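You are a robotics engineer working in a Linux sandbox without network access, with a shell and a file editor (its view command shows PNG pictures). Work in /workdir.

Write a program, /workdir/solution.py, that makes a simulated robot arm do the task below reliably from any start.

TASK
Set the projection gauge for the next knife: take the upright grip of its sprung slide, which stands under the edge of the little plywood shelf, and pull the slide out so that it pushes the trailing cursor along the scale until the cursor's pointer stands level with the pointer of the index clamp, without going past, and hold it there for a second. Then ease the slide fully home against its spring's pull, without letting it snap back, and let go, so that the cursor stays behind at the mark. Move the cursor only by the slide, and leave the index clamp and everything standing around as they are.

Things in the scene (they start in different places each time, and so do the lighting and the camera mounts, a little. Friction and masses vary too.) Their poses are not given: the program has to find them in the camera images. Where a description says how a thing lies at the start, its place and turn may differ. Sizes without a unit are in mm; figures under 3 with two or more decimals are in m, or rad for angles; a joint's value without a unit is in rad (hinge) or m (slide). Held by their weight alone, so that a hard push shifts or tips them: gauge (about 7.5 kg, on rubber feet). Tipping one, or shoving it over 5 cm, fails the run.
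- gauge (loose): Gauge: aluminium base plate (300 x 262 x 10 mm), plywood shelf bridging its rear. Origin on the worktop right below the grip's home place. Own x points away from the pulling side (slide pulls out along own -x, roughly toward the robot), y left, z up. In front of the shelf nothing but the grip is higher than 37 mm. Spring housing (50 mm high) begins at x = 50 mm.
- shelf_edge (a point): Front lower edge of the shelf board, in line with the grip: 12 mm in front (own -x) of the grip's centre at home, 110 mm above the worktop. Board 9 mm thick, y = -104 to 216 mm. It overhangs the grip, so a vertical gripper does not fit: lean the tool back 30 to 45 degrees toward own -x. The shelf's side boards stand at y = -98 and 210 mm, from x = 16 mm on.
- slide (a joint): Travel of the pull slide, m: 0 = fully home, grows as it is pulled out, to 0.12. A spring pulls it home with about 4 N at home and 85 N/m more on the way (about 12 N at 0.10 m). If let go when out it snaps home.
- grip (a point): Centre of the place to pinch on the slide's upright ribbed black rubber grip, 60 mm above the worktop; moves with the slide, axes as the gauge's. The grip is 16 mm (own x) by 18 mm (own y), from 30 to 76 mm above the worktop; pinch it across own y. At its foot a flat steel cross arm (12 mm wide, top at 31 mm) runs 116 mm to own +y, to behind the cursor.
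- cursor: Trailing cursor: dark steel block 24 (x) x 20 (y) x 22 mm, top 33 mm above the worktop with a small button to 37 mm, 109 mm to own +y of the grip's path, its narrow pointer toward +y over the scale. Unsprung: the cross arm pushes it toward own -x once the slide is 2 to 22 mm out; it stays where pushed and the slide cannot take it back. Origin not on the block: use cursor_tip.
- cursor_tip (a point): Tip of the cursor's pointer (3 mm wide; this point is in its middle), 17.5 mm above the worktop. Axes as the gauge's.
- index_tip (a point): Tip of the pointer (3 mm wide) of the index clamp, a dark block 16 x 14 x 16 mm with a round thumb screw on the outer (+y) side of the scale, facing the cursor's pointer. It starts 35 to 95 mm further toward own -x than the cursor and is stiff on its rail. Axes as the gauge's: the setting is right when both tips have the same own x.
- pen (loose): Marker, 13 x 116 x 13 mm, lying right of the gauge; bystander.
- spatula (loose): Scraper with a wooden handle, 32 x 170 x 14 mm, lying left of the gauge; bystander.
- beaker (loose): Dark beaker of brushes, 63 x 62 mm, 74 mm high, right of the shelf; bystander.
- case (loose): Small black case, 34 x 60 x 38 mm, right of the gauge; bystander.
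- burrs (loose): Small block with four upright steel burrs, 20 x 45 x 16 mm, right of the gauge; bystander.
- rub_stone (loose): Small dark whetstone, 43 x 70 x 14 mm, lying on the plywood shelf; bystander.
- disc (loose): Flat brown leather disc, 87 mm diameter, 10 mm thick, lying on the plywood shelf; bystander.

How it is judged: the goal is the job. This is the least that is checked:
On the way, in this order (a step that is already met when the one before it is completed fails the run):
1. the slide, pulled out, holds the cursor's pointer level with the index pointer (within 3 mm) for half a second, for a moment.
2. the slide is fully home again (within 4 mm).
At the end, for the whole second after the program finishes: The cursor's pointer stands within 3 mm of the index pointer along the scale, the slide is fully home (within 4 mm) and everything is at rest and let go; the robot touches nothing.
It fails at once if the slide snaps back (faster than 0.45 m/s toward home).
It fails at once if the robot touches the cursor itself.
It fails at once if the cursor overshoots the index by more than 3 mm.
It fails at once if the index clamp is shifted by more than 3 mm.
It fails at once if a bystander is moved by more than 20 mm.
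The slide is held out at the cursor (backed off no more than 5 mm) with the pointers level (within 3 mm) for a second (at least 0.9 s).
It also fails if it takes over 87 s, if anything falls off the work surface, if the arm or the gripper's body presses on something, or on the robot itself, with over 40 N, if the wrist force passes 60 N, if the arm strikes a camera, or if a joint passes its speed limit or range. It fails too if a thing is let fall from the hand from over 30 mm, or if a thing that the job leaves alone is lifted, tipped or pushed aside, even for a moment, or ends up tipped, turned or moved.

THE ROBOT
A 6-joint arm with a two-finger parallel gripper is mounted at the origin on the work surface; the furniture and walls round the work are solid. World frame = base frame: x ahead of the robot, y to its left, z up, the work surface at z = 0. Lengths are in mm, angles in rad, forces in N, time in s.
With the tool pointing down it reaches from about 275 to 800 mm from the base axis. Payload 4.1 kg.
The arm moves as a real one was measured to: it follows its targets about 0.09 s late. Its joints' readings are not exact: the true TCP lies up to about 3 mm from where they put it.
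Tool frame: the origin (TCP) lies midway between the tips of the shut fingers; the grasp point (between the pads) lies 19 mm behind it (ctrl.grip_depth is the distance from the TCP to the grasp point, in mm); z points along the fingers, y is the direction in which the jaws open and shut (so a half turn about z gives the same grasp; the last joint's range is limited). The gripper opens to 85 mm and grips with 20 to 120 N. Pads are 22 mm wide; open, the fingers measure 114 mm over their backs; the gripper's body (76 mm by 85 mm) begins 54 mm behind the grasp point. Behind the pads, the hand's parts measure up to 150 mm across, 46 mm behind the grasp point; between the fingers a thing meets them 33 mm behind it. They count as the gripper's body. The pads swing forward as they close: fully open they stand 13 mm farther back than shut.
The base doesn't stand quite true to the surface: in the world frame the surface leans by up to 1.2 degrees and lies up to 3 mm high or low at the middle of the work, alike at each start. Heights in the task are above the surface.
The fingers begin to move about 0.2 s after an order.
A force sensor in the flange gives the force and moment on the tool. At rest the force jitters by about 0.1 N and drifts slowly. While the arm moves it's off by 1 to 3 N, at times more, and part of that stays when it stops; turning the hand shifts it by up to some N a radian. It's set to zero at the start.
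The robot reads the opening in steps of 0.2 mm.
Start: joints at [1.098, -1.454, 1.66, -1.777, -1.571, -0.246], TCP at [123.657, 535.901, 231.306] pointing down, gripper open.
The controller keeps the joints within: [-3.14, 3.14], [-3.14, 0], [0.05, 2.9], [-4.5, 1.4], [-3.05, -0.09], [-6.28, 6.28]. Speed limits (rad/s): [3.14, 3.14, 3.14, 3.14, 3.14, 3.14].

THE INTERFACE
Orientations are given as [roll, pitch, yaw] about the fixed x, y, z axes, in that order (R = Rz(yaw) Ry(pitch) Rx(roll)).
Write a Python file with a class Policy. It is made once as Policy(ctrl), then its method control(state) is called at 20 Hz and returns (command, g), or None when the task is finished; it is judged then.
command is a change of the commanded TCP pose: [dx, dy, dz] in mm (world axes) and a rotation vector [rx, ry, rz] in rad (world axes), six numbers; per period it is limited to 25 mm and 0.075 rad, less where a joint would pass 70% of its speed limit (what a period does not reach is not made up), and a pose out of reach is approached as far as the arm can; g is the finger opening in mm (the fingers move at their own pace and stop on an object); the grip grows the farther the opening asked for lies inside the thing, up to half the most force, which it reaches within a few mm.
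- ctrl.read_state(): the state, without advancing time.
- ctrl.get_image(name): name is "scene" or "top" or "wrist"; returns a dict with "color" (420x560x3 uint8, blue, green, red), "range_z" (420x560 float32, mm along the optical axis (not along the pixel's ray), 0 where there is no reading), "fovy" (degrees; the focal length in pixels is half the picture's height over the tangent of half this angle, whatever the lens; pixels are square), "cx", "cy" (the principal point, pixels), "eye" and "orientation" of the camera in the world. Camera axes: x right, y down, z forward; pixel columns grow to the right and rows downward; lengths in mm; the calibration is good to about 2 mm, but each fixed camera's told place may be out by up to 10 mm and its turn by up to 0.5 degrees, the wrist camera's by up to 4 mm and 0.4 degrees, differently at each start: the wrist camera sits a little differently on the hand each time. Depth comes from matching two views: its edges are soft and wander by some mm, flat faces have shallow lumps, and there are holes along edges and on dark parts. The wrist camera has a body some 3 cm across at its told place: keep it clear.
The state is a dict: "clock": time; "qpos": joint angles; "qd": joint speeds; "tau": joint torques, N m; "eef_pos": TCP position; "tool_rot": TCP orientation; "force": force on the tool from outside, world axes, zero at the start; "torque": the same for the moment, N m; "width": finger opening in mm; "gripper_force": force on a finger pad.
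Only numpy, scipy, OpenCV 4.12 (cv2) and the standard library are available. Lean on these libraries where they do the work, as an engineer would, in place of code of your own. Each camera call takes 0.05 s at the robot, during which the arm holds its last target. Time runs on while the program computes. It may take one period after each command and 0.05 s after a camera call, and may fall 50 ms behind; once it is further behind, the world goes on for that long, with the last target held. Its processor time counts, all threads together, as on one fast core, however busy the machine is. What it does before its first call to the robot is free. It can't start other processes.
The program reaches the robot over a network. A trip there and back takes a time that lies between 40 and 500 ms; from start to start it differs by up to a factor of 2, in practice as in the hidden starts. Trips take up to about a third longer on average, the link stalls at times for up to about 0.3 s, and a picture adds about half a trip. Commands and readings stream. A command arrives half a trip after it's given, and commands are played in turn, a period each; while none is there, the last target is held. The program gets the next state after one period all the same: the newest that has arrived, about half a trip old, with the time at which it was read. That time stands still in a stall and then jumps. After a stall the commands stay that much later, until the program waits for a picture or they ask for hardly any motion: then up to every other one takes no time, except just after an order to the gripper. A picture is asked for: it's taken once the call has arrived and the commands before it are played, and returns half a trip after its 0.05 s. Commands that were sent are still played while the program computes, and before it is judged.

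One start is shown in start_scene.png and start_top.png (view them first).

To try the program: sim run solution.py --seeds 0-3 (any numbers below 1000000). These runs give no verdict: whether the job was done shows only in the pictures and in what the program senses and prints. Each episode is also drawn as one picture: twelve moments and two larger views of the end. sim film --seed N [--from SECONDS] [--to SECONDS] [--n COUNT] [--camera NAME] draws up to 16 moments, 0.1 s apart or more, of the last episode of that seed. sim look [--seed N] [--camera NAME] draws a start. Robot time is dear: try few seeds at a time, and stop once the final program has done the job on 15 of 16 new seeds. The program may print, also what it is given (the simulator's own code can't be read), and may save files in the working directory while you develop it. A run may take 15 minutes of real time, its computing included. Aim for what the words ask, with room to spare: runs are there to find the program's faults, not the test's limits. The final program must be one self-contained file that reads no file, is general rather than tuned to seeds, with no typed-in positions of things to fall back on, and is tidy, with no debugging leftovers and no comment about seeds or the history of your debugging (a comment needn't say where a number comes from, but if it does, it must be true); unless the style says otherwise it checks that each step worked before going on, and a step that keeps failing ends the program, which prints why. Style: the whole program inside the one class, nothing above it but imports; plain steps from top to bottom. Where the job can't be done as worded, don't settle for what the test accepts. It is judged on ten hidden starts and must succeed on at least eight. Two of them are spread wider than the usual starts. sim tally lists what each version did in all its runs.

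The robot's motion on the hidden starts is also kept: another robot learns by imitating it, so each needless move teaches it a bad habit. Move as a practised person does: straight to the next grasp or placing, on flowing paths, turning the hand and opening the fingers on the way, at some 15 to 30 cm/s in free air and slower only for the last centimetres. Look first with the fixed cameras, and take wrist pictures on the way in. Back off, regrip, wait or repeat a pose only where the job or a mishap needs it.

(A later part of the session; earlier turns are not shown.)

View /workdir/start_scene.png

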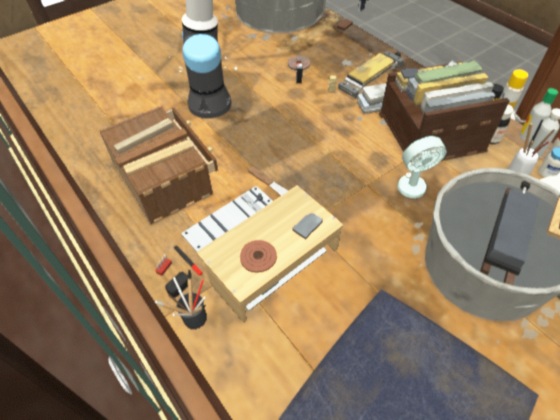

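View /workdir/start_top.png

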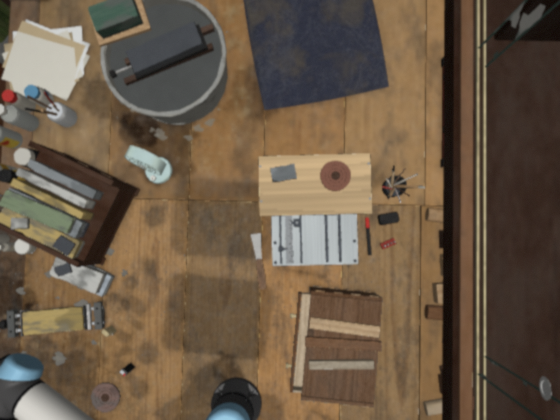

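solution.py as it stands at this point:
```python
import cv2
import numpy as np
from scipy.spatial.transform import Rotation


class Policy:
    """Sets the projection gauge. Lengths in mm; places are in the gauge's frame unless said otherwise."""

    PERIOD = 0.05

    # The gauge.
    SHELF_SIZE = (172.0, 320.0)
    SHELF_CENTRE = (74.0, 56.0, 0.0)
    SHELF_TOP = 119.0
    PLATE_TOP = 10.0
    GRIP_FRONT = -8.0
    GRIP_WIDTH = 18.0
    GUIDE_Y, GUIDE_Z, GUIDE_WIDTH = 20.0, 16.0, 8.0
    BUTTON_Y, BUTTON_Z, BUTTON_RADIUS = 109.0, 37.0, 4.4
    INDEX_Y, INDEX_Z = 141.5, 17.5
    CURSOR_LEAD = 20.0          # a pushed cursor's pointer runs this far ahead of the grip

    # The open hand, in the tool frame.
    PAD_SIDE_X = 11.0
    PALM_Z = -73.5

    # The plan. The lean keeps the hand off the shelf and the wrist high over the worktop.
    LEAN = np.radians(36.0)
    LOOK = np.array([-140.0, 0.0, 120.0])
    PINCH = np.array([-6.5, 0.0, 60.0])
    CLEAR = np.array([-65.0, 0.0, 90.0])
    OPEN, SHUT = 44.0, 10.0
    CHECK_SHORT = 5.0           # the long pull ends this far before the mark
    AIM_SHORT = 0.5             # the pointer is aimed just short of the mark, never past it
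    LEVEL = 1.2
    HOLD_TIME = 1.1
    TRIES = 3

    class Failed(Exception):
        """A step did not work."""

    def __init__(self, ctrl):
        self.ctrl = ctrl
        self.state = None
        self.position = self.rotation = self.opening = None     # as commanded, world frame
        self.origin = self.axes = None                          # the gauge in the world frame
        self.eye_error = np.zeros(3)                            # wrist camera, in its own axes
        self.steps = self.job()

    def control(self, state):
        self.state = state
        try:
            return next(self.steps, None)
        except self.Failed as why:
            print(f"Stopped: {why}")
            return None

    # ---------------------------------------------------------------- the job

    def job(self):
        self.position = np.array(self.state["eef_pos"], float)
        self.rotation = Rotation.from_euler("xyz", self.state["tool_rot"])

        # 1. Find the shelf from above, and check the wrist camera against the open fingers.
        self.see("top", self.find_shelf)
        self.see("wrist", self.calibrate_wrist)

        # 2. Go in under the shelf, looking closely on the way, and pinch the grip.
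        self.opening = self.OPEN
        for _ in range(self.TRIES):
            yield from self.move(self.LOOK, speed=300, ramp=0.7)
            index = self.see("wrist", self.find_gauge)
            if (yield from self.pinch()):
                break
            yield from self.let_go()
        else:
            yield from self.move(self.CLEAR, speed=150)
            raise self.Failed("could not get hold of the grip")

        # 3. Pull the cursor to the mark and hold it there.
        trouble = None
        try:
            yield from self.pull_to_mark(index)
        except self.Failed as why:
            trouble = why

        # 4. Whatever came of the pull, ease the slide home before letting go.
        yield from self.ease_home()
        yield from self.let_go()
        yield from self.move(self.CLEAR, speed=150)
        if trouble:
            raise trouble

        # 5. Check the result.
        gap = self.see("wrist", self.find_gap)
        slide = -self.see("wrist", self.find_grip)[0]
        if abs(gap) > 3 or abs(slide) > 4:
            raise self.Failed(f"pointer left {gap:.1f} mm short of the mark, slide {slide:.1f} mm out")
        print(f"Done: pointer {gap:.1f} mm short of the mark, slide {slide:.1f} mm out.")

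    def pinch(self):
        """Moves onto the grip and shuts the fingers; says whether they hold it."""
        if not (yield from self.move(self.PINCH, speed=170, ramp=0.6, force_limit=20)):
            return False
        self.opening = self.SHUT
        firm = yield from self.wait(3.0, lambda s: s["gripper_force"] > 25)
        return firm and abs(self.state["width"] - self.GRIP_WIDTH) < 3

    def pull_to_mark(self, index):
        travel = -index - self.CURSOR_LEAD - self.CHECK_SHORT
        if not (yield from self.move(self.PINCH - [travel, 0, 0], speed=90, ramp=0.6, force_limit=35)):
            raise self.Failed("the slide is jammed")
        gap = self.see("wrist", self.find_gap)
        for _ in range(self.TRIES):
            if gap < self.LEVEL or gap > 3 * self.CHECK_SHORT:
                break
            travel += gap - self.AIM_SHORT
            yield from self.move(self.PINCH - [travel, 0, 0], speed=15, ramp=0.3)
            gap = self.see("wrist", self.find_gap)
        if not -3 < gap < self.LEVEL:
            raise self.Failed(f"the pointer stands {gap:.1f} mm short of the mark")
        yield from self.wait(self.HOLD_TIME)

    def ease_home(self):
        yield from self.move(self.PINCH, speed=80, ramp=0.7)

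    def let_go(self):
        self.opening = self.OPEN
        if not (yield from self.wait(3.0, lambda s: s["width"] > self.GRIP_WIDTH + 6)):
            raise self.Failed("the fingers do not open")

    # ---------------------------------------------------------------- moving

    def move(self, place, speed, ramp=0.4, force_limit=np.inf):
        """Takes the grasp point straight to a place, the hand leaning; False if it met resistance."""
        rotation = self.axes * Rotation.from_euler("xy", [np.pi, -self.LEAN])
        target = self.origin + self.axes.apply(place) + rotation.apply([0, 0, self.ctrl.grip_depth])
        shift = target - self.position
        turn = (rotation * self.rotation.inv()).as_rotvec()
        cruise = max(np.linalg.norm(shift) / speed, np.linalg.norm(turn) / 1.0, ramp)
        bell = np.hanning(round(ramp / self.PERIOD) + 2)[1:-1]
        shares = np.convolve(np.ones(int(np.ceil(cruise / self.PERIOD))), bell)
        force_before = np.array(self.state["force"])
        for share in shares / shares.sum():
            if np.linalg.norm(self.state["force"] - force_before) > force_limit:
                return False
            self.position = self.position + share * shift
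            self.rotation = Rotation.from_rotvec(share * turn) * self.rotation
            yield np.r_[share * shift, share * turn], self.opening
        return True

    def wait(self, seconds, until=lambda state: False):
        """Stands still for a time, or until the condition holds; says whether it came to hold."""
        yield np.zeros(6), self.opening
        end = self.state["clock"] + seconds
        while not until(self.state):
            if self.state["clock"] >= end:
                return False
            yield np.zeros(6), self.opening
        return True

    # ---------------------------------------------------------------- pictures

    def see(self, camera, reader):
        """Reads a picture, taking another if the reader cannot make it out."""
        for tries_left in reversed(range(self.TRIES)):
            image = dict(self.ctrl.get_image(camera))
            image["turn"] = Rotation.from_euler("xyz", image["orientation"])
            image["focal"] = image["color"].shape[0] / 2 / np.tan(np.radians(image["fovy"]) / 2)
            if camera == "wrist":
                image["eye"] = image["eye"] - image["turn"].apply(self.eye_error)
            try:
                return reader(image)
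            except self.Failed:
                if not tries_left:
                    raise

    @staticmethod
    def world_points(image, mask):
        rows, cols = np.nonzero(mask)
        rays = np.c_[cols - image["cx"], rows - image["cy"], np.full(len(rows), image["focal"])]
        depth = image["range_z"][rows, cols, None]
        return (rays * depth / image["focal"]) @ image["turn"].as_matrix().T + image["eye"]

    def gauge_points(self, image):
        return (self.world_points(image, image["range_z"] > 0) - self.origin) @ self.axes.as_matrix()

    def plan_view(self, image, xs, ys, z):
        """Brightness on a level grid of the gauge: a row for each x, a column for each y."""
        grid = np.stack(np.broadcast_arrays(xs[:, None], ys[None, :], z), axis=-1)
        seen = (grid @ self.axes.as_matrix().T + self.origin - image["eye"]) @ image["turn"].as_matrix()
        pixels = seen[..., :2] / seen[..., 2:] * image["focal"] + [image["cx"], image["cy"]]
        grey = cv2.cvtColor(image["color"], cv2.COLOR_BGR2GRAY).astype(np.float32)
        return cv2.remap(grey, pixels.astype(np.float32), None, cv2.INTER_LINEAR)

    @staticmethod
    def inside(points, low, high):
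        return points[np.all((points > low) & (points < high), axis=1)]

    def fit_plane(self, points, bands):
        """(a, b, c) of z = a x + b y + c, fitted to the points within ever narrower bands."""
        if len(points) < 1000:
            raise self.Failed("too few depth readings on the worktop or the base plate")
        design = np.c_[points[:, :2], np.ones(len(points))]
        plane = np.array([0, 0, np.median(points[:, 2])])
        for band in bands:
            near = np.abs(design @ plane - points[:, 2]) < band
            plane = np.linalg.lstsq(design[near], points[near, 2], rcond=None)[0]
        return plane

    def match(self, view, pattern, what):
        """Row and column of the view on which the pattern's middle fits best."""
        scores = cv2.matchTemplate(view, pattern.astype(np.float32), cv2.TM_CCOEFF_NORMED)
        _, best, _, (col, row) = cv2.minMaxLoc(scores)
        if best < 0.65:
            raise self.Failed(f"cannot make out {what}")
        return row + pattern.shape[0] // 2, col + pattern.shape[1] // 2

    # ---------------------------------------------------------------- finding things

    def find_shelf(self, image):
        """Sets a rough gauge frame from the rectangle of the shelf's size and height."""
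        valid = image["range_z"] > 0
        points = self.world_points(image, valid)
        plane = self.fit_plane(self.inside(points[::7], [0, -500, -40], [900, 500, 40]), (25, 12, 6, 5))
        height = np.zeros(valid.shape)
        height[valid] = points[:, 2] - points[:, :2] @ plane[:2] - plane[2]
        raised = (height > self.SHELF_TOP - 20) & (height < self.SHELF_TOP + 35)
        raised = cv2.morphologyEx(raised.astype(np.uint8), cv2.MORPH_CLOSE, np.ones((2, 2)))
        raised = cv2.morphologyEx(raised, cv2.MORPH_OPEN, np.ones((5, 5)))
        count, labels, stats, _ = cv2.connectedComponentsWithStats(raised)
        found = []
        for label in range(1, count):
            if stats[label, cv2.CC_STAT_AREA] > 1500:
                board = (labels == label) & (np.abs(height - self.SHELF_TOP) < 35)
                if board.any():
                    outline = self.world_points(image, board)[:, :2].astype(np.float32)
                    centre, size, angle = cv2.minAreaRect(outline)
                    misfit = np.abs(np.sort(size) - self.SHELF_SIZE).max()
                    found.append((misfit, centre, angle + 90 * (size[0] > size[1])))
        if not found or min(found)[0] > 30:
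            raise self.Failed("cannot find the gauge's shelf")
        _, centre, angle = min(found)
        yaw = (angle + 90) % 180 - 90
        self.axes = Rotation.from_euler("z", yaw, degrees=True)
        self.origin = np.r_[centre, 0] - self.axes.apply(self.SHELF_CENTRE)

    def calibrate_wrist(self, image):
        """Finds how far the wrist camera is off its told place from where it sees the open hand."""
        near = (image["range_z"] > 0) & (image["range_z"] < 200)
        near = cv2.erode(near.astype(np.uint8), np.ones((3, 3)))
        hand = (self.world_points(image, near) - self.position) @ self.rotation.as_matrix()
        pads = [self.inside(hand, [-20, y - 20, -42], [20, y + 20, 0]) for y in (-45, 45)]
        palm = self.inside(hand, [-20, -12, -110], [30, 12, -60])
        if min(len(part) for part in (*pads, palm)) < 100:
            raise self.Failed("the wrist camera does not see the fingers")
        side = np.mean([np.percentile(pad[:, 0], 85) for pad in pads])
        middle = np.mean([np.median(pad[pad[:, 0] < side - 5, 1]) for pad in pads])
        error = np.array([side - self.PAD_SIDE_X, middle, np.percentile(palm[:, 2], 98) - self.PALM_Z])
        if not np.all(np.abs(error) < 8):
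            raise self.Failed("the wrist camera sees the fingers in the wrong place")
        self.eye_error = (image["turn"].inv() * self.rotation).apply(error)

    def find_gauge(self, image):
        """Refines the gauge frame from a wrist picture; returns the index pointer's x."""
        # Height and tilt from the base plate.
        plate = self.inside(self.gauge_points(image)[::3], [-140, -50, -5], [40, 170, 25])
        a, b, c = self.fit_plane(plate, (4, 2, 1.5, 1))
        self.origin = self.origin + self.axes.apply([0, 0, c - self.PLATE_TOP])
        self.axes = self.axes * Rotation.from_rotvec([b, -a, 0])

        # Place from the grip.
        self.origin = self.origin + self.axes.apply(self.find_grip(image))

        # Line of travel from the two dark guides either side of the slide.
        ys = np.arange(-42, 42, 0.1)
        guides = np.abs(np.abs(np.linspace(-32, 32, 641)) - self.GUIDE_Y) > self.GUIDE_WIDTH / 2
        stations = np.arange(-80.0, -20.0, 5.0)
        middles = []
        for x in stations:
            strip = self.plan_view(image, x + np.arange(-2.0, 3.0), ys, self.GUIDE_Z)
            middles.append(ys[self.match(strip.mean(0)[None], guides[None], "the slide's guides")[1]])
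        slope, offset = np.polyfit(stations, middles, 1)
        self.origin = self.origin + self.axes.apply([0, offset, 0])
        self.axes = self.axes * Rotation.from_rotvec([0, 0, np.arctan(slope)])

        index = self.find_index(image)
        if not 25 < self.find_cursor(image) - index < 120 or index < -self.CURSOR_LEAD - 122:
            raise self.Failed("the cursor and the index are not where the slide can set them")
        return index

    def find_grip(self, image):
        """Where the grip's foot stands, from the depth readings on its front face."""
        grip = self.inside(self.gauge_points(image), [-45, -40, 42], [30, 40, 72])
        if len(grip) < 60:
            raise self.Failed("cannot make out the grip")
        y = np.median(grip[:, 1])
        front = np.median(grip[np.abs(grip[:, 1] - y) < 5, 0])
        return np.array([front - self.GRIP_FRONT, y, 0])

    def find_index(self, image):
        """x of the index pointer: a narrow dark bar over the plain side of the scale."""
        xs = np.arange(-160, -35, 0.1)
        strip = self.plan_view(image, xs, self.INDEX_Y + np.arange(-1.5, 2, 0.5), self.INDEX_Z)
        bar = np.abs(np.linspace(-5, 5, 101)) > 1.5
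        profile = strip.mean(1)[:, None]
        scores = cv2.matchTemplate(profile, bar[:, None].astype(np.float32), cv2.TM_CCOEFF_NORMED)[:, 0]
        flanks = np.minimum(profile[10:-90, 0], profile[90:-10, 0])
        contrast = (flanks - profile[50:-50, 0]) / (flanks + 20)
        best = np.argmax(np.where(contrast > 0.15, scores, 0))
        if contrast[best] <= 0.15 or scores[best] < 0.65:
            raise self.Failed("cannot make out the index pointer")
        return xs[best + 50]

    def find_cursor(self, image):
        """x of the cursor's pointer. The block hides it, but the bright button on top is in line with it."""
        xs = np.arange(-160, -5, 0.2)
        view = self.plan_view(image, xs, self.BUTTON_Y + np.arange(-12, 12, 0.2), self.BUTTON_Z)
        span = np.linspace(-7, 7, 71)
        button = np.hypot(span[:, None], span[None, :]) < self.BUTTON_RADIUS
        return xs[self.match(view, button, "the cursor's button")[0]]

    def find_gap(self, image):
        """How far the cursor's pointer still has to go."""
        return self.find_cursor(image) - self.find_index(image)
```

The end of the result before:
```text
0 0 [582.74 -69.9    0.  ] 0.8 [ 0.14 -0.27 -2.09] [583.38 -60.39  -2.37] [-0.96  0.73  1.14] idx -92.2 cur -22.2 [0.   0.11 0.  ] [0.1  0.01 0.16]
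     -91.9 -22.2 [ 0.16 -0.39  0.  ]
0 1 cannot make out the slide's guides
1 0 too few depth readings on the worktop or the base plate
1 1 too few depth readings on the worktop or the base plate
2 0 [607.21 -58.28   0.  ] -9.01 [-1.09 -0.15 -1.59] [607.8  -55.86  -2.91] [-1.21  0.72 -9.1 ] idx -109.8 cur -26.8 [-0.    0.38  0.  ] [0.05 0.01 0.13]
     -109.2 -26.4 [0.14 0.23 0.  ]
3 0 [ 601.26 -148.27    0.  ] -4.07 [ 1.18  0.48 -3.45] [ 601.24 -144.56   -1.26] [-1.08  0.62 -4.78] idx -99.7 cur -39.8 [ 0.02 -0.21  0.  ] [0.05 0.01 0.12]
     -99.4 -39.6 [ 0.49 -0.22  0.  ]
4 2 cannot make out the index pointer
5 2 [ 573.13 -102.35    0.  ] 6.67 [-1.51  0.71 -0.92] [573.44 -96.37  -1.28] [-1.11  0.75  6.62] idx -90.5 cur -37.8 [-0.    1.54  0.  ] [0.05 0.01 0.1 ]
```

```bash
cd /workdir; cat > dbg.py <<'E'
import pickle,numpy as np
from solution import *
class C:
    grip_depth=18.7
    def get_image(s,n): return s.im
d=pickle.load(open(f'data/ex1.pkl','rb'));c=C();p=Policy(c)
c.im=d['top'];p.see('top',p.find_shelf);print(p.origin,p.axes.as_euler('xyz',True),d['o'],d['yaw'])
E
python3 dbg.py
```

```text
[905.49117555 105.95234201   0.        ] [ 0.          0.         26.03224945] [ 598.02052831 -125.62320864   -4.        ] -0.23052655290862145
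```

```bash
cd /workdir; sed 's/^\( *\)found.append(/\1print(np.round(centre),np.round(size),round(misfit),np.median(height[board]).round(),np.mean(abs(height[board]-119)<7).round(2),plane.round(3)); found.append(/' solution.py > s2.py; cat > dbg.py <<'E'
import pickle,numpy as np,glob
from s2 import *
class C:
    grip_depth=18.7
    def get_image(s,n): return s.im
for f in sorted(glob.glob('data/*.pkl')):
    d=pickle.load(open(f,'rb'));c=C();p=Policy(c);print(f)
    c.im=d['top'];p.see('top',p.find_shelf)
E
python3 dbg.py
```

```text
data/cap0.pkl
[1093.  258.] [135. 312.] 37 142.0 0.0 [-9.0000e-03 -1.4000e-02  1.0955e+01]
[947. 189.] [172. 320.] 0 141.0 0.0 [-9.0000e-03 -1.4000e-02  1.0955e+01]
[677. -92.] [315. 169.] 5 119.0 0.81 [-9.0000e-03 -1.4000e-02  1.0955e+01]
[592. 528.] [324. 261.] 89 139.0 0.11 [-9.0000e-03 -1.4000e-02  1.0955e+01]
[ 202. -299.] [209. 316.] 37 131.0 0.11 [-9.0000e-03 -1.4000e-02  1.0955e+01]
data/cap1.pkl
[1086.  255.] [128. 315.] 44 142.0 0.0 [-0.015 -0.023  5.369]
[944. 181.] [167. 326.] 6 142.0 0.0 [-0.015 -0.023  5.369]
[656. -13.] [167. 317.] 5 119.0 0.8 [-0.015 -0.023  5.369]
[584. 521.] [329. 261.] 89 140.0 0.12 [-0.015 -0.023  5.369]
[ 195. -310.] [212. 317.] 40 132.0 0.09 [-0.015 -0.023  5.369]
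data/cap2.pkl
[1095.  257.] [134. 317.] 38 142.0 0.0 [-0.013 -0.016  8.111]
[951. 185.] [172. 327.] 7 141.0 0.0 [-0.013 -0.016  8.111]
[ 701. -125.] [319. 168.] 4 120.0 0.8 [-0.013 -0.016  8.111]
[610. 419.] [345. 187.] 25 140.0 0.07 [-0.013 -0.016  8.111]
[ 199. -302.] [215. 315.] 43 131.0 0.12 [-0.013 -0.016  8.111]
data/cap3.pkl
[996. 223.] [292. 323.] 120 142.0 0.0 [-0.015 -0.01   0.926]
[655.  34.] [167. 319.] 5 120.0 0.78 [-0.015 -0.01   0.926]
[572. 541.] [325. 248.] 76 139.0 0.13 [-0.015 -0.01   0.926]
[ 188. -292.] [215. 315.] 43 131.0 0.13 [-0.015 -0.01   0.926]
data/cap4.pkl
[1089.  255.] [137. 315.] 35 142.0 0.0 [-0.012 -0.016  0.708]
[945. 182.] [170. 325.] 5 141.0 0.0 [-0.012 -0.016  0.708]
[702. -15.] [318. 166.] 6 119.0 0.79 [-0.012 -0.016  0.708]
[607. 426.] [349. 206.] 34 139.0 0.08 [-0.012 -0.016  0.708]
[ 195. -304.] [214. 313.] 42 131.0 0.12 [-0.012 -0.016  0.708]
data/cap5.pkl
[1086.  261.] [132. 317.] 40 142.0 0.0 [-0.015 -0.014 -8.459]
[939. 194.] [173. 327.] 7 142.0 0.0 [-0.015 -0.014 -8.459]
[710. -34.] [317. 170.] 3 120.0 0.79 [-0.015 -0.014 -8.459]
[594. 536.] [333. 258.] 86 140.0 0.14 [-0.015 -0.014 -8.459]
[ 186. -294.] [217. 319.] 45 132.0 0.08 [-0.015 -0.014 -8.459]
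data/ex0.pkl
[1086.  255.] [128. 315.] 44 142.0 0.0 [-0.015 -0.023  5.369]
[944. 181.] [167. 326.] 6 142.0 0.0 [-0.015 -0.023  5.369]
[656. -13.] [167. 317.] 5 119.0 0.8 [-0.015 -0.023  5.369]
[584. 521.] [329. 261.] 89 140.0 0.12 [-0.015 -0.023  5.369]
[ 195. -310.] [212. 317.] 40 132.0 0.09 [-0.015 -0.023  5.369]
data/ex1.pkl
[1093.  258.] [135. 312.] 37 142.0 0.0 [-9.0000e-03 -1.4000e-02  1.0955e+01]
[947. 189.] [172. 320.] 0 141.0 0.0 [-9.0000e-03 -1.4000e-02  1.0955e+01]
[677. -92.] [315. 169.] 5 119.0 0.81 [-9.0000e-03 -1.4000e-02  1.0955e+01]
[592. 528.] [324. 261.] 89 139.0 0.11 [-9.0000e-03 -1.4000e-02  1.0955e+01]
[ 202. -299.] [209. 316.] 37 131.0 0.11 [-9.0000e-03 -1.4000e-02  1.0955e+01]
data/ex2.pkl
[1084.  261.] [134. 313.] 38 143.0 0.0 [-0.007 -0.017 -1.884]
[938. 192.] [169. 330.] 10 141.0 0.0 [-0.007 -0.017 -1.884]
[689. -15.] [317. 171.] 3 120.0 0.82 [-0.007 -0.017 -1.884]
[575. 517.] [306. 250.] 78 141.0 0.09 [-0.007 -0.017 -1.884]
[ 196. -308.] [212. 315.] 40 131.0 0.11 [-0.007 -0.017 -1.884]
data/ex3.pkl
[1085.  264.] [137. 314.] 35 143.0 0.0 [-0.01  -0.021  0.033]
[941. 187.] [161. 330.] 11 142.0 0.0 [-0.01  -0.021  0.033]
[679. -98.] [324. 170.] 4 119.0 0.81 [-0.01  -0.021  0.033]
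[592. 523.] [333. 242.] 70 140.0 0.1 [-0.01  -0.021  0.033]
[ 194. -306.] [209. 317.] 37 132.0 0.09 [-0.01  -0.021  0.033]
data/ex4.pkl
[1015.  215.] [295. 331.] 123 142.0 0.0 [-0.01  -0.018 -1.439]
[594. 530.] [323. 239.] 67 141.0 0.09 [-0.01  -0.018 -1.439]
[ 638. -118.] [168. 322.] 4 120.0 0.8 [-0.01  -0.018 -1.439]
[ 203. -298.] [213. 316.] 41 132.0 0.08 [-0.01  -0.018 -1.439]
data/ex5.pkl
[1085.  253.] [133. 314.] 39 142.0 0.0 [-0.013 -0.018  9.404]
[942. 182.] [169. 326.] 6 142.0 0.0 [-0.013 -0.018  9.404]
[640. -38.] [167. 318.] 5 120.0 0.8 [-0.013 -0.018  9.404]
[631. 455.] [382. 215.] 62 139.0 0.13 [-0.013 -0.018  9.404]
[ 196. -307.] [210. 314.] 38 132.0 0.09 [-0.013 -0.018  9.404]
```

```bash
cd /workdir; python3 - <<'E'
s=open('solution.py').read()
a=s.index("            if stats[label, cv2.CC_STAT_AREA] > 1500:");b=s.index("        if not found or")
s=s[:a]+'''            if stats[label, cv2.CC_STAT_AREA] < 1500:
                continue
            board = (labels == label) & valid
            if abs(np.median(height[board]) - self.SHELF_TOP) < 8:
                outline = self.world_points(image, board)[:, :2].astype(np.float32)
                centre, size, angle = cv2.minAreaRect(outline)
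                misfit = np.abs(np.sort(size) - self.SHELF_SIZE).max()
                found.append((misfit, centre, angle + 90 * (size[0] > size[1])))
'''+s[b:]
open('solution.py','w').write(s)
E
cat > wrap.txt <<'E'

import pickle, os, time
Base = Policy
class Policy(Base):
    def __init__(s, ctrl):
        super().__init__(ctrl); s.log=[]; s.ims=[]
    def see(s, cam, reader):
        def rd(im):
            s.ims.append((reader.__name__, dict(im)))
            try: r=reader(im)
            except s.Failed as e: print('  !!',reader.__name__,e); raise
            x=''
            if reader.__name__ in('find_gap','find_gauge'):
                h=s.axes.inv().apply(s.position-s.rotation.apply([0,0,18.7])-s.origin)-s.PINCH
                x='cur %.1f idx %.1f hand %.1f'%(s.find_cursor(im),s.find_index(im),h[0])
            if reader.__name__=='find_gauge': x+=' %s %s %s'%(s.origin.round(1),s.axes.as_euler('xyz',True).round(1),s.eye_error.round(1))
            if r is not None: print('  %.1f'%s.state['clock'],reader.__name__,np.round(r,2),x)
            return r
        return super().see(cam, rd)
    def control(s, st):
        r=super().control(st)
        s.log.append((st,s.position,s.opening))
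        if r is None:
            name='data/r_%d_%d.pkl'%(s.origin[0],-s.origin[1]);print(name)
            pickle.dump(dict(log=s.log,ims=s.ims,o=s.origin,G=s.axes),open(name,'wb'))
        return r
E
cat > tr.py <<'E'
import pickle,sys,numpy as np
from scipy.spatial.transform import Rotation as R
np.set_printoptions(precision=1,suppress=True,linewidth=200,floatmode='fixed')
d=pickle.load(open(sys.argv[1],'rb'));G=d['G'].inv()
for st,p,g in d['log'][55::int(sys.argv[2]) if len(sys.argv)>2 else 3]:
    z=R.from_euler('xyz',st['tool_rot']).apply([0,0,18.7])
    print('%.2f'%st['clock'],G.apply(p-z-d['o']),G.apply(st['eef_pos']-z-d['o']),'F',G.apply(st['force']),g,'%.1f %.0f'%(st['width'],st['gripper_force']))
E
cat solution.py wrap.txt > dev.py; sim run dev.py --seeds 0-1
```

```text
seed 0: ran (15.59 s)
  peaks (forces smoothed over 0.04 s; joint_speed as a share of its limit): {'wrist_N': 16.15, 'joint_speed': 0.31}
  printed:
      3.7 find_gauge -111.1 cur -36.8 idx -111.1 hand -128.7 [ 6.092e+02 -1.552e+02 -5.000e-01] [ -1.    0.4 -14.9] [ 1.3  1.8 -1.2]
      7.6 find_gap 8.3 cur -102.6 idx -110.9 hand -86.1
      8.7 find_gap 0.6 cur -110.4 idx -111.0 hand -93.9
      !! find_gap cannot make out the cursor's button
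      !! find_gap cannot make out the cursor's button
      !! find_gap cannot make out the cursor's button
    Stopped: cannot make out the cursor's button
    data/r_609_155.pkl
seed 1: ran (16.17 s)
  peaks (forces smoothed over 0.04 s; joint_speed as a share of its limit): {'wrist_N': 14.54, 'joint_speed': 0.35}
  printed:
      3.7 find_gauge -91.5 cur -26.2 idx -91.5 hand -139.4 [599.2 -47.2  -2.6] [-1.   0.9 11.8] [-2.7  1.3 -0.3]
      7.6 find_gap 8.4 cur -83.0 idx -91.4 hand -66.5
      8.9 find_gap 0.5 cur -91.0 idx -91.5 hand -74.4
      !! find_gap cannot make out the cursor's button
      !! find_gap cannot make out the cursor's button
      !! find_gap cannot make out the cursor's button
    Stopped: cannot make out the cursor's button
    data/r_599_47.pkl
seed 0 drawn, picture: /workdir/pics/film_14_0.png
seed 1 drawn, picture: /workdir/pics/film_14_1.png
2 run
```

```bash
cd /workdir; python3 tr.py data/r_609_155.pkl; python3 tr.py data/r_599_47.pkl 4; cat > ims.py <<'E'
import pickle,sys,numpy as np,cv2
rows=[]
for f in sys.argv[1:]:
    d=pickle.load(open(f,'rb'));I=[i['color'] for n,i in d['ims']];rows.append(np.hstack([I[2],I[4],I[-1]]))
cv2.imwrite('a.png',np.vstack(rows))
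E
python3 ims.py data/r_609_155.pkl data/r_599_47.pkl
```

View /workdir/a.png

View /workdir/pics/film_14_0.png

```text
3.28 [-154.5   19.6  125.5] [-215.0   82.2  141.0] F [ 4.9 -3.8  2.4] 44.0 44.0 0
3.43 [-139.6    4.1  121.4] [-185.0   51.2  133.0] F [ 4.4 -4.4  3.1] 44.0 44.0 0
3.57 [-135.2   -0.4  119.9] [-161.4   26.7  126.5] F [ 5.4 -6.3  2.8] 44.0 44.0 0
3.73 [-135.0   -0.4  119.6] [-142.3    6.9  121.2] F [ 5.4 -5.3  2.3] 44.0 44.0 0
4.22 [-132.4   -0.3  118.2] [-135.2   -0.3  119.5] F [ 4.5 -4.7  3.4] 44.0 44.0 0
4.35 [-121.0   -0.3  113.0] [-135.1   -0.2  119.5] F [ 4.3 -5.2  3.1] 44.0 44.0 0
4.52 [-101.1   -0.2  103.7] [-132.1   -0.3  118.2] F [ 4.1 -5.5  3.4] 44.0 44.0 0
4.67 [-78.5  -0.2  93.2] [-120.0   -0.3  112.7] F [ 3.9 -5.3  3.2] 44.0 44.0 0
4.83 [-55.7  -0.1  82.7] [-100.2   -0.3  103.6] F [ 4.7 -5.2  2.6] 44.0 44.0 0
4.97 [-33.4  -0.1  72.4] [-78.9  -0.2  93.7] F [ 4.6 -5.5  3.4] 44.0 44.0 0
5.12 [-15.8  -0.0  64.3] [-55.1  -0.2  82.6] F [ 5.6 -5.6  1.9] 44.0 44.0 0
5.28 [-7.7 -0.0 60.5] [-35.2  -0.1  73.3] F [ 4.8 -5.7  2.8] 44.0 44.0 0
5.42 [-6.5 -0.0 60.0] [-18.1  -0.1  65.3] F [ 4.8 -5.2  2.3] 44.0 44.0 0
5.58 [-6.5 -0.0 60.0] [-8.4 -0.0 60.8] F [ 5.1 -5.1  2.7] 10.0 44.0 0
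5.72 [-6.5 -0.0 60.0] [-6.6  0.0 60.0] F [ 4.9 -5.2  2.6] 10.0 44.0 0
5.87 [-6.5 -0.0 60.0] [-6.5  0.0 60.0] F [ 4.8 -5.2  3.1] 10.0 43.5 0
6.02 [-6.5  0.0 60.0] [-6.5  0.0 60.0] F [ 4.7 -5.1  2.9] 10.0 21.9 0
6.17 [-7.2  0.0 60.0] [-6.5 -1.0 60.2] F [ -2.4 -13.1   7.4] 10.0 16.7 58
6.28 [-11.8   0.0  60.0] [-6.5 -1.0 60.2] F [ -2.4 -13.1   7.0] 10.0 16.7 58
6.46 [-21.8   0.0  60.0] [-6.9 -1.1 60.3] F [  9.4 -13.7   1.0] 10.0 16.7 59
6.61 [-34.5   0.0  60.0] [-10.5  -1.0  60.2] F [ 10.4 -13.2   0.5] 10.0 16.7 59
6.78 [-47.4   0.0  60.0] [-20.8  -1.0  60.2] F [ 11.3 -13.0  -0.1] 10.0 16.7 59
6.92 [-60.3   0.0  60.0] [-33.2  -0.9  60.2] F [ 14.0 -11.6  -1.2] 10.0 16.7 59
7.05 [-73.2   0.0  60.0] [-43.9  -0.8  60.2] F [ 15.5 -11.9  -2.0] 10.0 16.7 59
7.20 [-84.5   0.0  60.0] [-56.8  -0.7  60.2] F [16.6 -9.7 -3.2] 10.0 16.5 59
7.37 [-91.0   0.0  60.0] [-71.1  -0.6  60.2] F [17.7 -9.4 -3.8] 10.0 16.5 59
7.52 [-92.6   0.0  60.0] [-82.7  -0.5  60.2] F [18.6 -8.4 -4.2] 10.0 16.5 59
7.97 [-92.8   0.0  60.0] [-92.3  -0.4  60.2] F [18.7 -8.1 -4.3] 10.0 16.5 59
8.11 [-94.4   0.0  60.0] [-92.2  -0.4  60.2] F [18.9 -8.0 -4.3] 10.0 16.5 59
8.28 [-96.5   0.0  60.0] [-92.5  -0.4  60.2] F [18.9 -8.0 -4.2] 10.0 16.5 59
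8.41 [-98.6   0.0  60.0] [-93.9  -0.4  60.2] F [18.5 -8.4 -4.0] 10.0 16.5 59
8.57 [-100.2    0.0   60.0] [-96.2  -0.4  60.2] F [18.9 -8.1 -4.9] 10.0 16.5 59
8.72 [-100.4    0.0   60.0] [-98.4  -0.4  60.1] F [19.2 -7.9 -4.7] 10.0 16.5 59
9.15 [-100.4    0.0   60.0] [-100.0   -0.4   60.2] F [18.8 -8.2 -4.4] 10.0 16.5 59
9.32 [-100.4    0.0   60.0] [-100.1   -0.3   60.2] F [18.8 -8.1 -4.6] 10.0 16.5 59
9.45 [-100.4    0.0   60.0] [-100.0   -0.4   60.2] F [18.8 -8.1 -4.6] 10.0 16.5 59
9.62 [-100.4    0.0   60.0] [-100.0   -0.3   60.2] F [18.8 -8.1 -4.4] 10.0 16.5 59
9.76 [-100.4    0.0   60.0] [-100.1   -0.4   60.2] F [18.8 -8.3 -4.3] 10.0 16.5 59
9.91 [-100.4    0.0   60.0] [-100.1   -0.4   60.2] F [18.7 -8.3 -4.4] 10.0 16.5 59
10.05 [-100.4    0.0   60.0] [-100.0   -0.4   60.2] F [18.8 -8.3 -4.5] 10.0 16.5 59
10.20 [-100.4    0.0   60.0] [-100.0   -0.4   60.2] F [18.8 -8.3 -4.3] 10.0 16.5 59
10.36 [-99.4   0.0  60.0] [-100.1   -0.4   60.2] F [18.9 -8.3 -4.3] 10.0 16.5 59
10.51 [-95.0   0.0  60.0] [-100.0   -0.3   60.2] F [17.8 -8.0 -3.7] 10.0 16.5 59
10.66 [-86.3   0.0  60.0] [-99.3  -0.3  60.1] F [16.8 -8.4 -2.7] 10.0 16.5 59
10.81 [-75.0   0.0  60.0] [-95.4  -0.4  60.1] F [14.9 -8.6 -2.2] 10.0 16.5 59
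10.97 [-63.2   0.0  60.0] [-86.8  -0.4  60.1] F [14.4 -8.5 -3.0] 10.0 16.5 59
11.12 [-51.5   0.0  60.0] [-75.7  -0.5  60.1] F [ 12.4 -10.5  -2.5] 10.0 16.5 59
11.27 [-39.8   0.0  60.0] [-64.0  -0.6  60.1] F [ 11.3 -10.6  -1.1] 10.0 16.5 60
11.38 [-28.0   0.0  60.0] [-54.9  -0.6  60.1] F [ 10.8 -10.9  -0.5] 10.0 16.5 60
11.57 [-17.3   0.0  60.0] [-40.5  -0.7  60.1] F [ 10.0 -11.4  -0.2] 10.0 16.5 60
11.69 [-9.9  0.0 60.0] [-30.8  -0.8  60.1] F [  9.4 -12.9   1.2] 10.0 16.5 60
11.86 [-6.9  0.0 60.0] [-18.6  -0.9  60.2] F [  8.5 -13.1   1.2] 10.0 16.5 60
12.01 [-6.5  0.0 60.0] [-10.7  -1.0  60.2] F [  8.6 -14.0   1.2] 10.0 16.5 60
12.14 [-6.5  0.0 60.0] [-7.3 -1.0 60.2] F [  8.5 -13.5   1.9] 44.0 16.5 60
12.30 [-6.5  0.0 60.0] [-6.5 -1.0 60.2] F [ -3.0 -13.3   7.7] 44.0 16.5 62
12.46 [-6.5  0.0 60.0] [-6.5 -1.0 60.2] F [  1.5 -13.6   2.5] 44.0 17.2 35
12.61 [-7.4  0.0 60.5] [-6.5 -0.0 60.0] F [ 5.1 -4.9  3.2] 44.0 38.6 0
12.74 [-17.2  -0.0  65.5] [-6.5  0.0 60.0] F [ 5.3 -4.9  3.2] 44.0 44.0 0
12.91 [-35.7  -0.0  75.0] [-7.4 -0.0 60.4] F [ 5.5 -5.3  2.8] 44.0 44.0 0
13.06 [-54.3  -0.0  84.5] [-15.7  -0.0  64.6] F [ 6.2 -4.9  3.0] 44.0 44.0 0
13.21 [-64.1  -0.0  89.5] [-33.2  -0.0  73.6] F [ 5.7 -5.7  2.8] 44.0 44.0 0
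13.37 [-65.0   0.0  90.0] [-52.6  -0.0  83.7] F [ 4.7 -4.9  3.1] 44.0 44.0 0
3.43 [-146.0   14.8  122.1] [-170.9   91.0  137.9] F [-3.9  0.3 -1.0] 44.0 44.0 0
3.63 [-145.5   11.7  120.9] [-155.6   42.4  127.2] F [-4.4  0.1 -3.0] 44.0 44.0 0
4.31 [-143.0   11.7  119.3] [-145.9   12.0  120.6] F [-5.2  1.2 -1.9] 44.0 44.0 0
4.49 [-125.3   10.2  111.6] [-145.8   12.0  120.6] F [-5.2  1.6 -1.9] 44.0 44.0 0
4.68 [-95.6   7.6  98.7] [-141.9   11.6  119.0] F [-5.7  1.2 -1.9] 44.0 44.0 0
4.90 [-64.7   5.0  85.2] [-121.0    9.7  110.0] F [-5.8  1.3 -1.5] 44.0 44.0 0
5.09 [-34.1   2.3  71.9] [-94.1   7.5  98.1] F [-5.7  1.3 -1.1] 44.0 44.0 0
5.30 [-12.2   0.4  62.4] [-64.9   5.0  85.4] F [-6.3  0.7 -1.2] 44.0 44.0 0
5.49 [-6.6 -0.0 60.0] [-37.1   2.5  73.4] F [-4.6  1.0 -2.2] 44.0 44.0 0
5.70 [-6.5 -0.0 60.0] [-13.4   0.6  62.9] F [-4.9  0.6 -2.2] 10.0 44.0 0
5.91 [-6.5 -0.0 60.0] [-6.7  0.1 60.0] F [-5.2  1.1 -2.1] 10.0 44.0 0
6.08 [-6.5 -0.0 60.0] [-6.5  0.0 60.0] F [-5.3  0.8 -1.7] 10.0 38.1 0
6.27 [-6.5  0.0 60.0] [-6.6 -0.7 60.2] F [-10.0  -3.9   1.1] 10.0 16.7 58
6.49 [-9.7  0.0 60.0] [-6.6 -0.7 60.2] F [-9.4 -3.8  0.5] 10.0 16.7 58
6.70 [-22.2   0.0  60.0] [-6.7 -0.7 60.2] F [-5.0 -5.0 -1.8] 10.0 16.7 58
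6.91 [-39.8   0.0  60.0] [-9.2 -0.7 60.2] F [ 0.3 -5.5 -4.8] 10.0 16.7 59
7.10 [-57.3   0.0  60.0] [-20.0  -0.6  60.2] F [ 3.3 -5.5 -6.2] 10.0 16.7 59
7.28 [-69.8   0.0  60.0] [-35.6  -0.5  60.2] F [ 4.9 -5.4 -7.3] 10.0 16.7 59
7.51 [-73.0   0.0  60.0] [-55.3  -0.4  60.2] F [ 6.1 -4.3 -7.5] 10.0 16.7 59
8.17 [-73.6   0.0  60.0] [-72.7  -0.3  60.2] F [ 7.1 -4.1 -7.7] 10.0 16.7 59
8.36 [-76.2   0.0  60.0] [-72.8  -0.3  60.2] F [ 7.3 -4.4 -7.7] 10.0 16.7 59
8.57 [-79.1   0.0  60.0] [-73.5  -0.3  60.2] F [ 7.1 -4.1 -7.9] 10.0 16.7 59
8.78 [-80.9   0.0  60.0] [-76.2  -0.3  60.2] F [ 7.4 -3.5 -8.5] 10.0 16.7 59
9.43 [-80.9   0.0  60.0] [-80.6  -0.3  60.2] F [ 7.4 -3.5 -8.4] 10.0 16.7 59
9.65 [-80.9   0.0  60.0] [-80.6  -0.3  60.2] F [ 7.6 -3.8 -8.3] 10.0 16.7 59
9.86 [-80.9   0.0  60.0] [-80.6  -0.3  60.2] F [ 7.4 -3.5 -8.2] 10.0 16.7 59
10.05 [-80.9   0.0  60.0] [-80.6  -0.3  60.2] F [ 7.4 -3.5 -8.1] 10.0 16.7 59
10.24 [-80.9   0.0  60.0] [-80.7  -0.3  60.2] F [ 7.6 -3.6 -8.1] 10.0 16.7 59
10.45 [-80.9   0.0  60.0] [-80.6  -0.2  60.2] F [ 7.6 -3.5 -8.2] 10.0 16.7 59
10.58 [-79.9   0.0  60.0] [-80.6  -0.3  60.2] F [ 7.5 -3.9 -8.2] 10.0 16.7 59
10.85 [-73.1   0.0  60.0] [-80.6  -0.2  60.2] F [ 6.5 -3.3 -7.6] 10.0 16.7 59
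11.04 [-59.3   0.0  60.0] [-79.2  -0.2  60.2] F [ 4.4 -3.1 -6.9] 10.0 16.7 59
11.23 [-43.7   0.0  60.0] [-73.3  -0.3  60.2] F [ 3.1 -3.7 -6.3] 10.0 16.7 59
11.40 [-28.1   0.0  60.0] [-64.4  -0.3  60.1] F [ 2.7 -3.5 -6.4] 10.0 16.7 59
11.61 [-14.3   0.0  60.0] [-48.5  -0.4  60.1] F [ 0.6 -3.7 -6.0] 10.0 16.7 59
11.85 [-7.5  0.0 60.0] [-29.6  -0.5  60.1] F [-1.0 -5.3 -3.9] 10.0 16.7 60
12.05 [-6.5  0.0 60.0] [-15.6  -0.6  60.1] F [-1.1 -5.8 -3.9] 10.0 16.7 60
12.23 [-6.5  0.0 60.0] [-8.3 -0.6 60.2] F [-1.7 -5.0 -3.2] 44.0 16.7 60
12.44 [-6.5  0.0 60.0] [-6.6 -0.7 60.2] F [-9.5 -4.8  1.6] 44.0 16.7 61
12.66 [-6.7  0.0 60.1] [-6.5 -0.2 60.0] F [-5.6  1.3 -1.2] 44.0 25.0 0
12.85 [-17.2   0.0  65.5] [-6.5 -0.0 60.0] F [-5.1  1.3 -1.0] 44.0 44.0 0
13.06 [-42.2   0.0  78.3] [-6.8 -0.0 60.1] F [-5.3  1.1 -1.3] 44.0 44.0 0
13.25 [-62.2  -0.0  88.6] [-15.7   0.0  64.6] F [-2.7  1.7 -1.7] 44.0 44.0 0
13.45 [-65.0  -0.0  90.0] [-39.6  -0.0  77.0] F [-4.8  0.5 -1.3] 44.0 44.0 0
```

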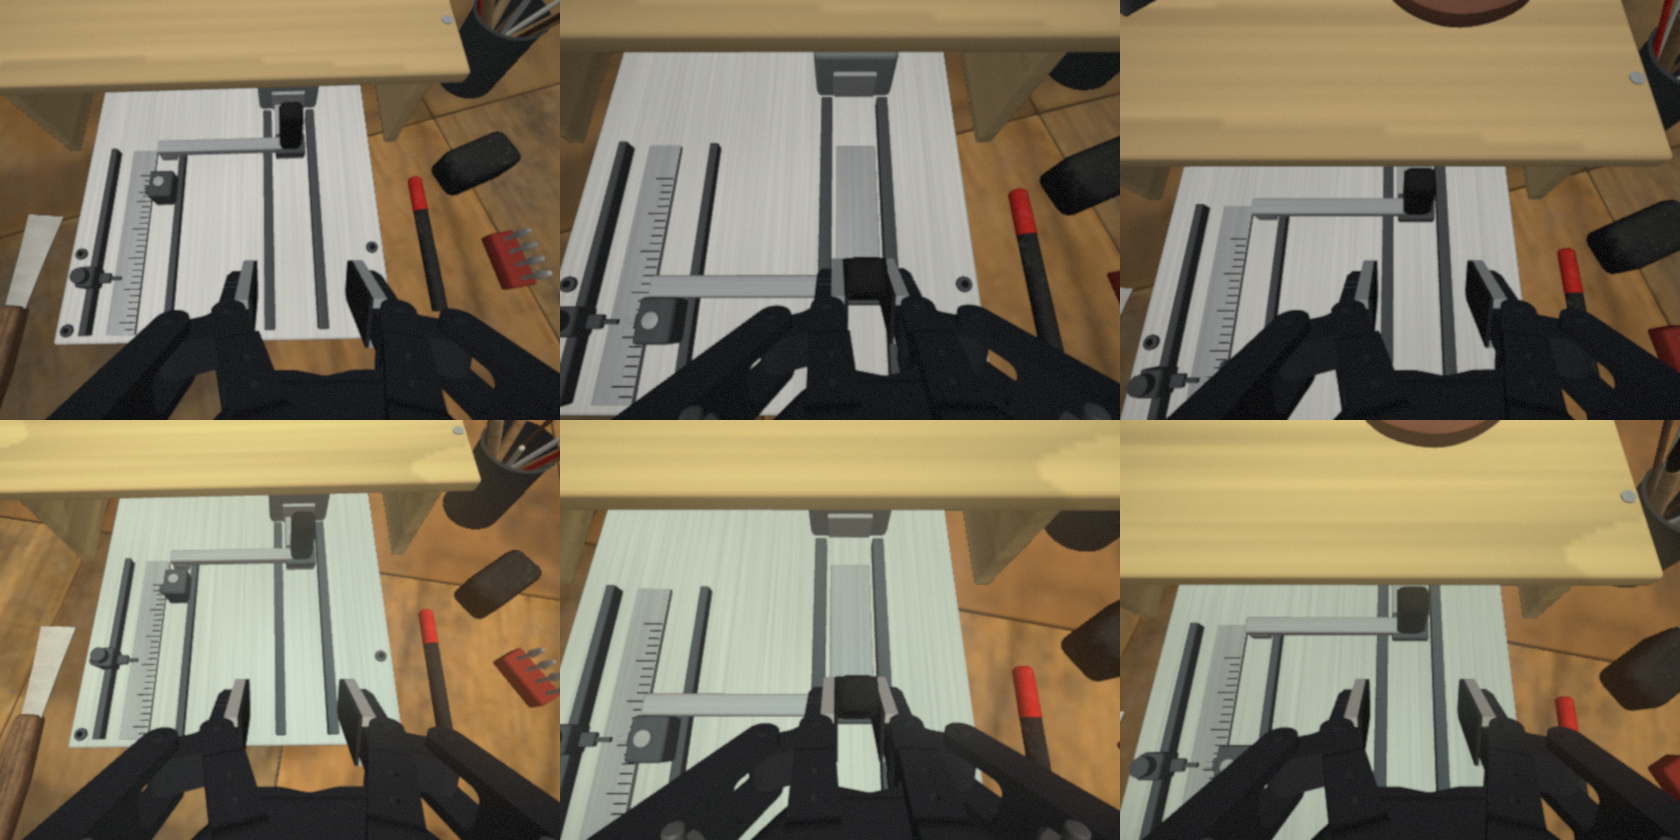

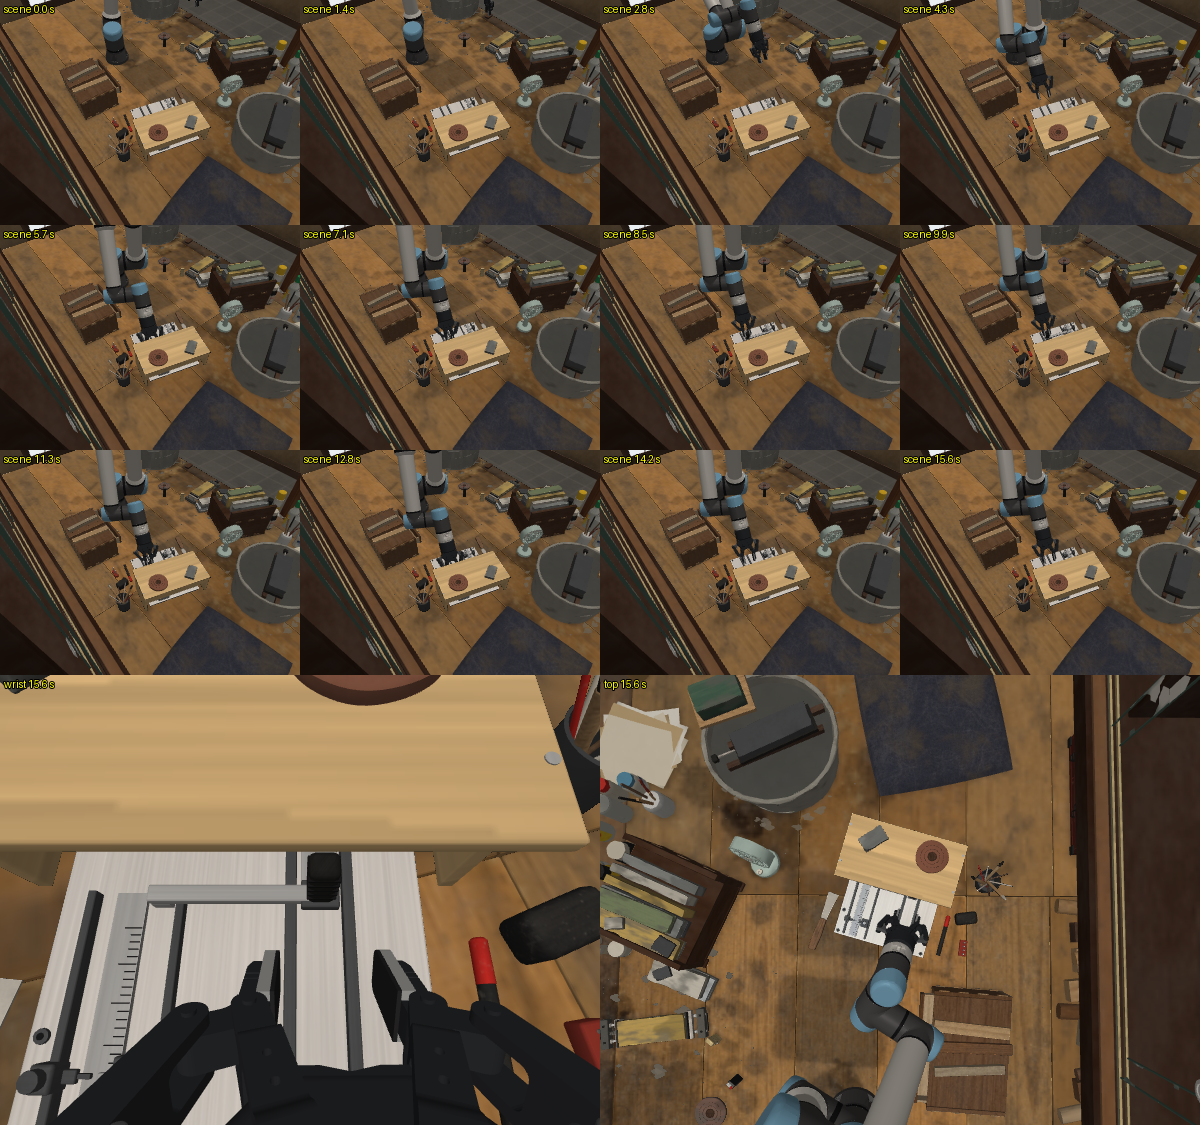

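```bash
cd /workdir; python3 - <<'E'
s=open('solution.py').read()
def rep(a,b):
    global s
    assert a in s,a
    s=s.replace(a,b)
rep("CURSOR_LEAD = 20.0","CURSOR_LEAD = 17.0")
rep("    CLEAR = np.array([-65.0, 0.0, 90.0])\n","")
rep("self.move(self.CLEAR, speed=150)","self.move(self.LOOK, speed=220, ramp=0.5)")
rep("force_limit=35","force_limit=40")
rep('''        gap = self.see("wrist", self.find_gap)
        slide = -self.see("wrist", self.find_grip)[0]
''','''        gap, slide = self.see("wrist", self.find_result)
''')
rep('''        yield from self.move(self.PINCH, speed=80, ramp=0.7)
''','''        yield from self.move(self.PINCH, speed=80, ramp=0.7)
        inward = self.axes.apply([1, 0, 0])
        if not (yield from self.wait(3.0, lambda s: (self.position - s["eef_pos"]) @ inward < 2)):
            raise self.Failed("the slide does not go home")
''')
s+='''
    def find_result(self, image):
        """The gap between the pointers, and how far the slide is out."""
        return self.find_gap(image), -self.find_grip(image)[0]
'''
open('solution.py','w').write(s)
E
cat solution.py wrap.txt > dev.py; sim run dev.py --seeds 10-15
```

```text
seed 10: ran (15.89 s)
  peaks (forces smoothed over 0.04 s; joint_speed as a share of its limit): {'wrist_N': 13.02, 'joint_speed': 0.33}
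  printed:
      4.1 find_gauge -80.4 cur -30.4 idx -80.4 hand -135.0 [ 635.7 -208.    -1. ] [ -1.1   0.4 -11.2] [-2.4  1.5  2.2]
      8.0 find_gap 5.1 cur -75.6 idx -80.7 hand -58.4
      9.0 find_gap 0.3 cur -80.2 idx -80.5 hand -63.0
      14.0 find_result [ 0.1  -0.06] 
    Done: pointer 0.1 mm short of the mark, slide -0.1 mm out.
    data/r_635_208.pkl
seed 11: ran (15.47 s)
  peaks (forces smoothed over 0.04 s; joint_speed as a share of its limit): {'wrist_N': 17.32, 'joint_speed': 0.3}
  printed:
      3.3 find_gauge -112.2 cur -23.6 idx -112.2 hand -145.3 [545.9 -21.5  -2.8] [ -1.4   0.4 -15. ] [1.  2.3 1.5]
      7.5 find_gap 4.9 cur -107.2 idx -112.1 hand -90.2
      8.4 find_gap 0.5 cur -111.6 idx -112.1 hand -94.6
      13.6 find_result [0.3  0.22] 
    Done: pointer 0.3 mm short of the mark, slide 0.2 mm out.
    data/r_545_21.pkl
seed 12: ran (14.92 s)
  peaks (forces smoothed over 0.04 s; joint_speed as a share of its limit): {'wrist_N': 13.71, 'joint_speed': 0.29}
  printed:
      3.5 find_gauge -83.9 cur -27.2 idx -83.9 hand -133.5 [603.9 -66.6  -2.2] [ -1.    0.5 -10.5] [-0.2 -1.  -3.4]
      7.3 find_gap 5.3 cur -78.2 idx -83.5 hand -61.9
      8.3 find_gap 0.5 cur -83.2 idx -83.7 hand -66.7
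      13.2 find_result [0.1  0.05] 
    Done: pointer 0.1 mm short of the mark, slide 0.1 mm out.
    data/r_603_66.pkl
seed 13: ran (16.46 s)
  peaks (forces smoothed over 0.04 s; joint_speed as a share of its limit): {'wrist_N': 14.93, 'joint_speed': 0.3}
  printed:
      3.8 find_gauge -112.5 cur -21.6 idx -112.5 hand -122.5 [607.3 -87.3  -1.7] [-1.3  0.3 -8.3] [ 2.   0.3 -2. ]
      8.0 find_gap 5.5 cur -107.4 idx -112.9 hand -90.5
      9.1 find_gap 0.4 cur -112.4 idx -112.8 hand -95.5
      14.4 find_result [0.3 0.2] 
    Done: pointer 0.3 mm short of the mark, slide 0.2 mm out.
    data/r_607_87.pkl
seed 14: ran (15.3 s)
  peaks (forces smoothed over 0.04 s; joint_speed as a share of its limit): {'wrist_N': 14.19, 'joint_speed': 0.4}
  printed:
      3.8 find_gauge -97.2 cur -33.4 idx -97.2 hand -136.0 [ 571.6 -104.6   -1.5] [-0.9  0.7  9. ] [ 1.   1.7 -0.3]
      7.6 find_gap 4.8 cur -92.6 idx -97.4 hand -75.2
      8.6 find_gap 0.5 cur -97.0 idx -97.5 hand -79.5
      13.5 find_result [0.   0.33] 
    Done: pointer 0.0 mm short of the mark, slide 0.3 mm out.
    data/r_571_104.pkl
seed 15: ran (14.58 s, 0.05 s of it while the program computed)
  peaks (forces smoothed over 0.04 s; joint_speed as a share of its limit): {'wrist_N': 14.97, 'joint_speed': 0.33}
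  printed:
      3.2 find_gauge -81.0 cur -32.0 idx -81.0 hand -136.3 [510.2 -21.9  -2.9] [ -1.    0.7 -14.4] [-3.5 -0.2 -2.5]
      7.0 find_gap 4.8 cur -76.0 idx -80.8 hand -59.0
      8.1 find_gap 0.4 cur -80.4 idx -80.8 hand -63.3
      12.8 find_result [ 0.   -0.06] 
    Done: pointer 0.0 mm short of the mark, slide -0.1 mm out.
    data/r_510_21.pkl
seed 10 drawn, picture: /workdir/pics/film_20_10.png
seed 11 drawn, picture: /workdir/pics/film_20_11.png
seed 12 drawn, picture: /workdir/pics/film_20_12.png
seed 13 drawn, picture: /workdir/pics/film_20_13.png
seed 14 drawn, picture: /workdir/pics/film_20_14.png
seed 15 drawn, picture: /workdir/pics/film_20_15.png
6 run
```

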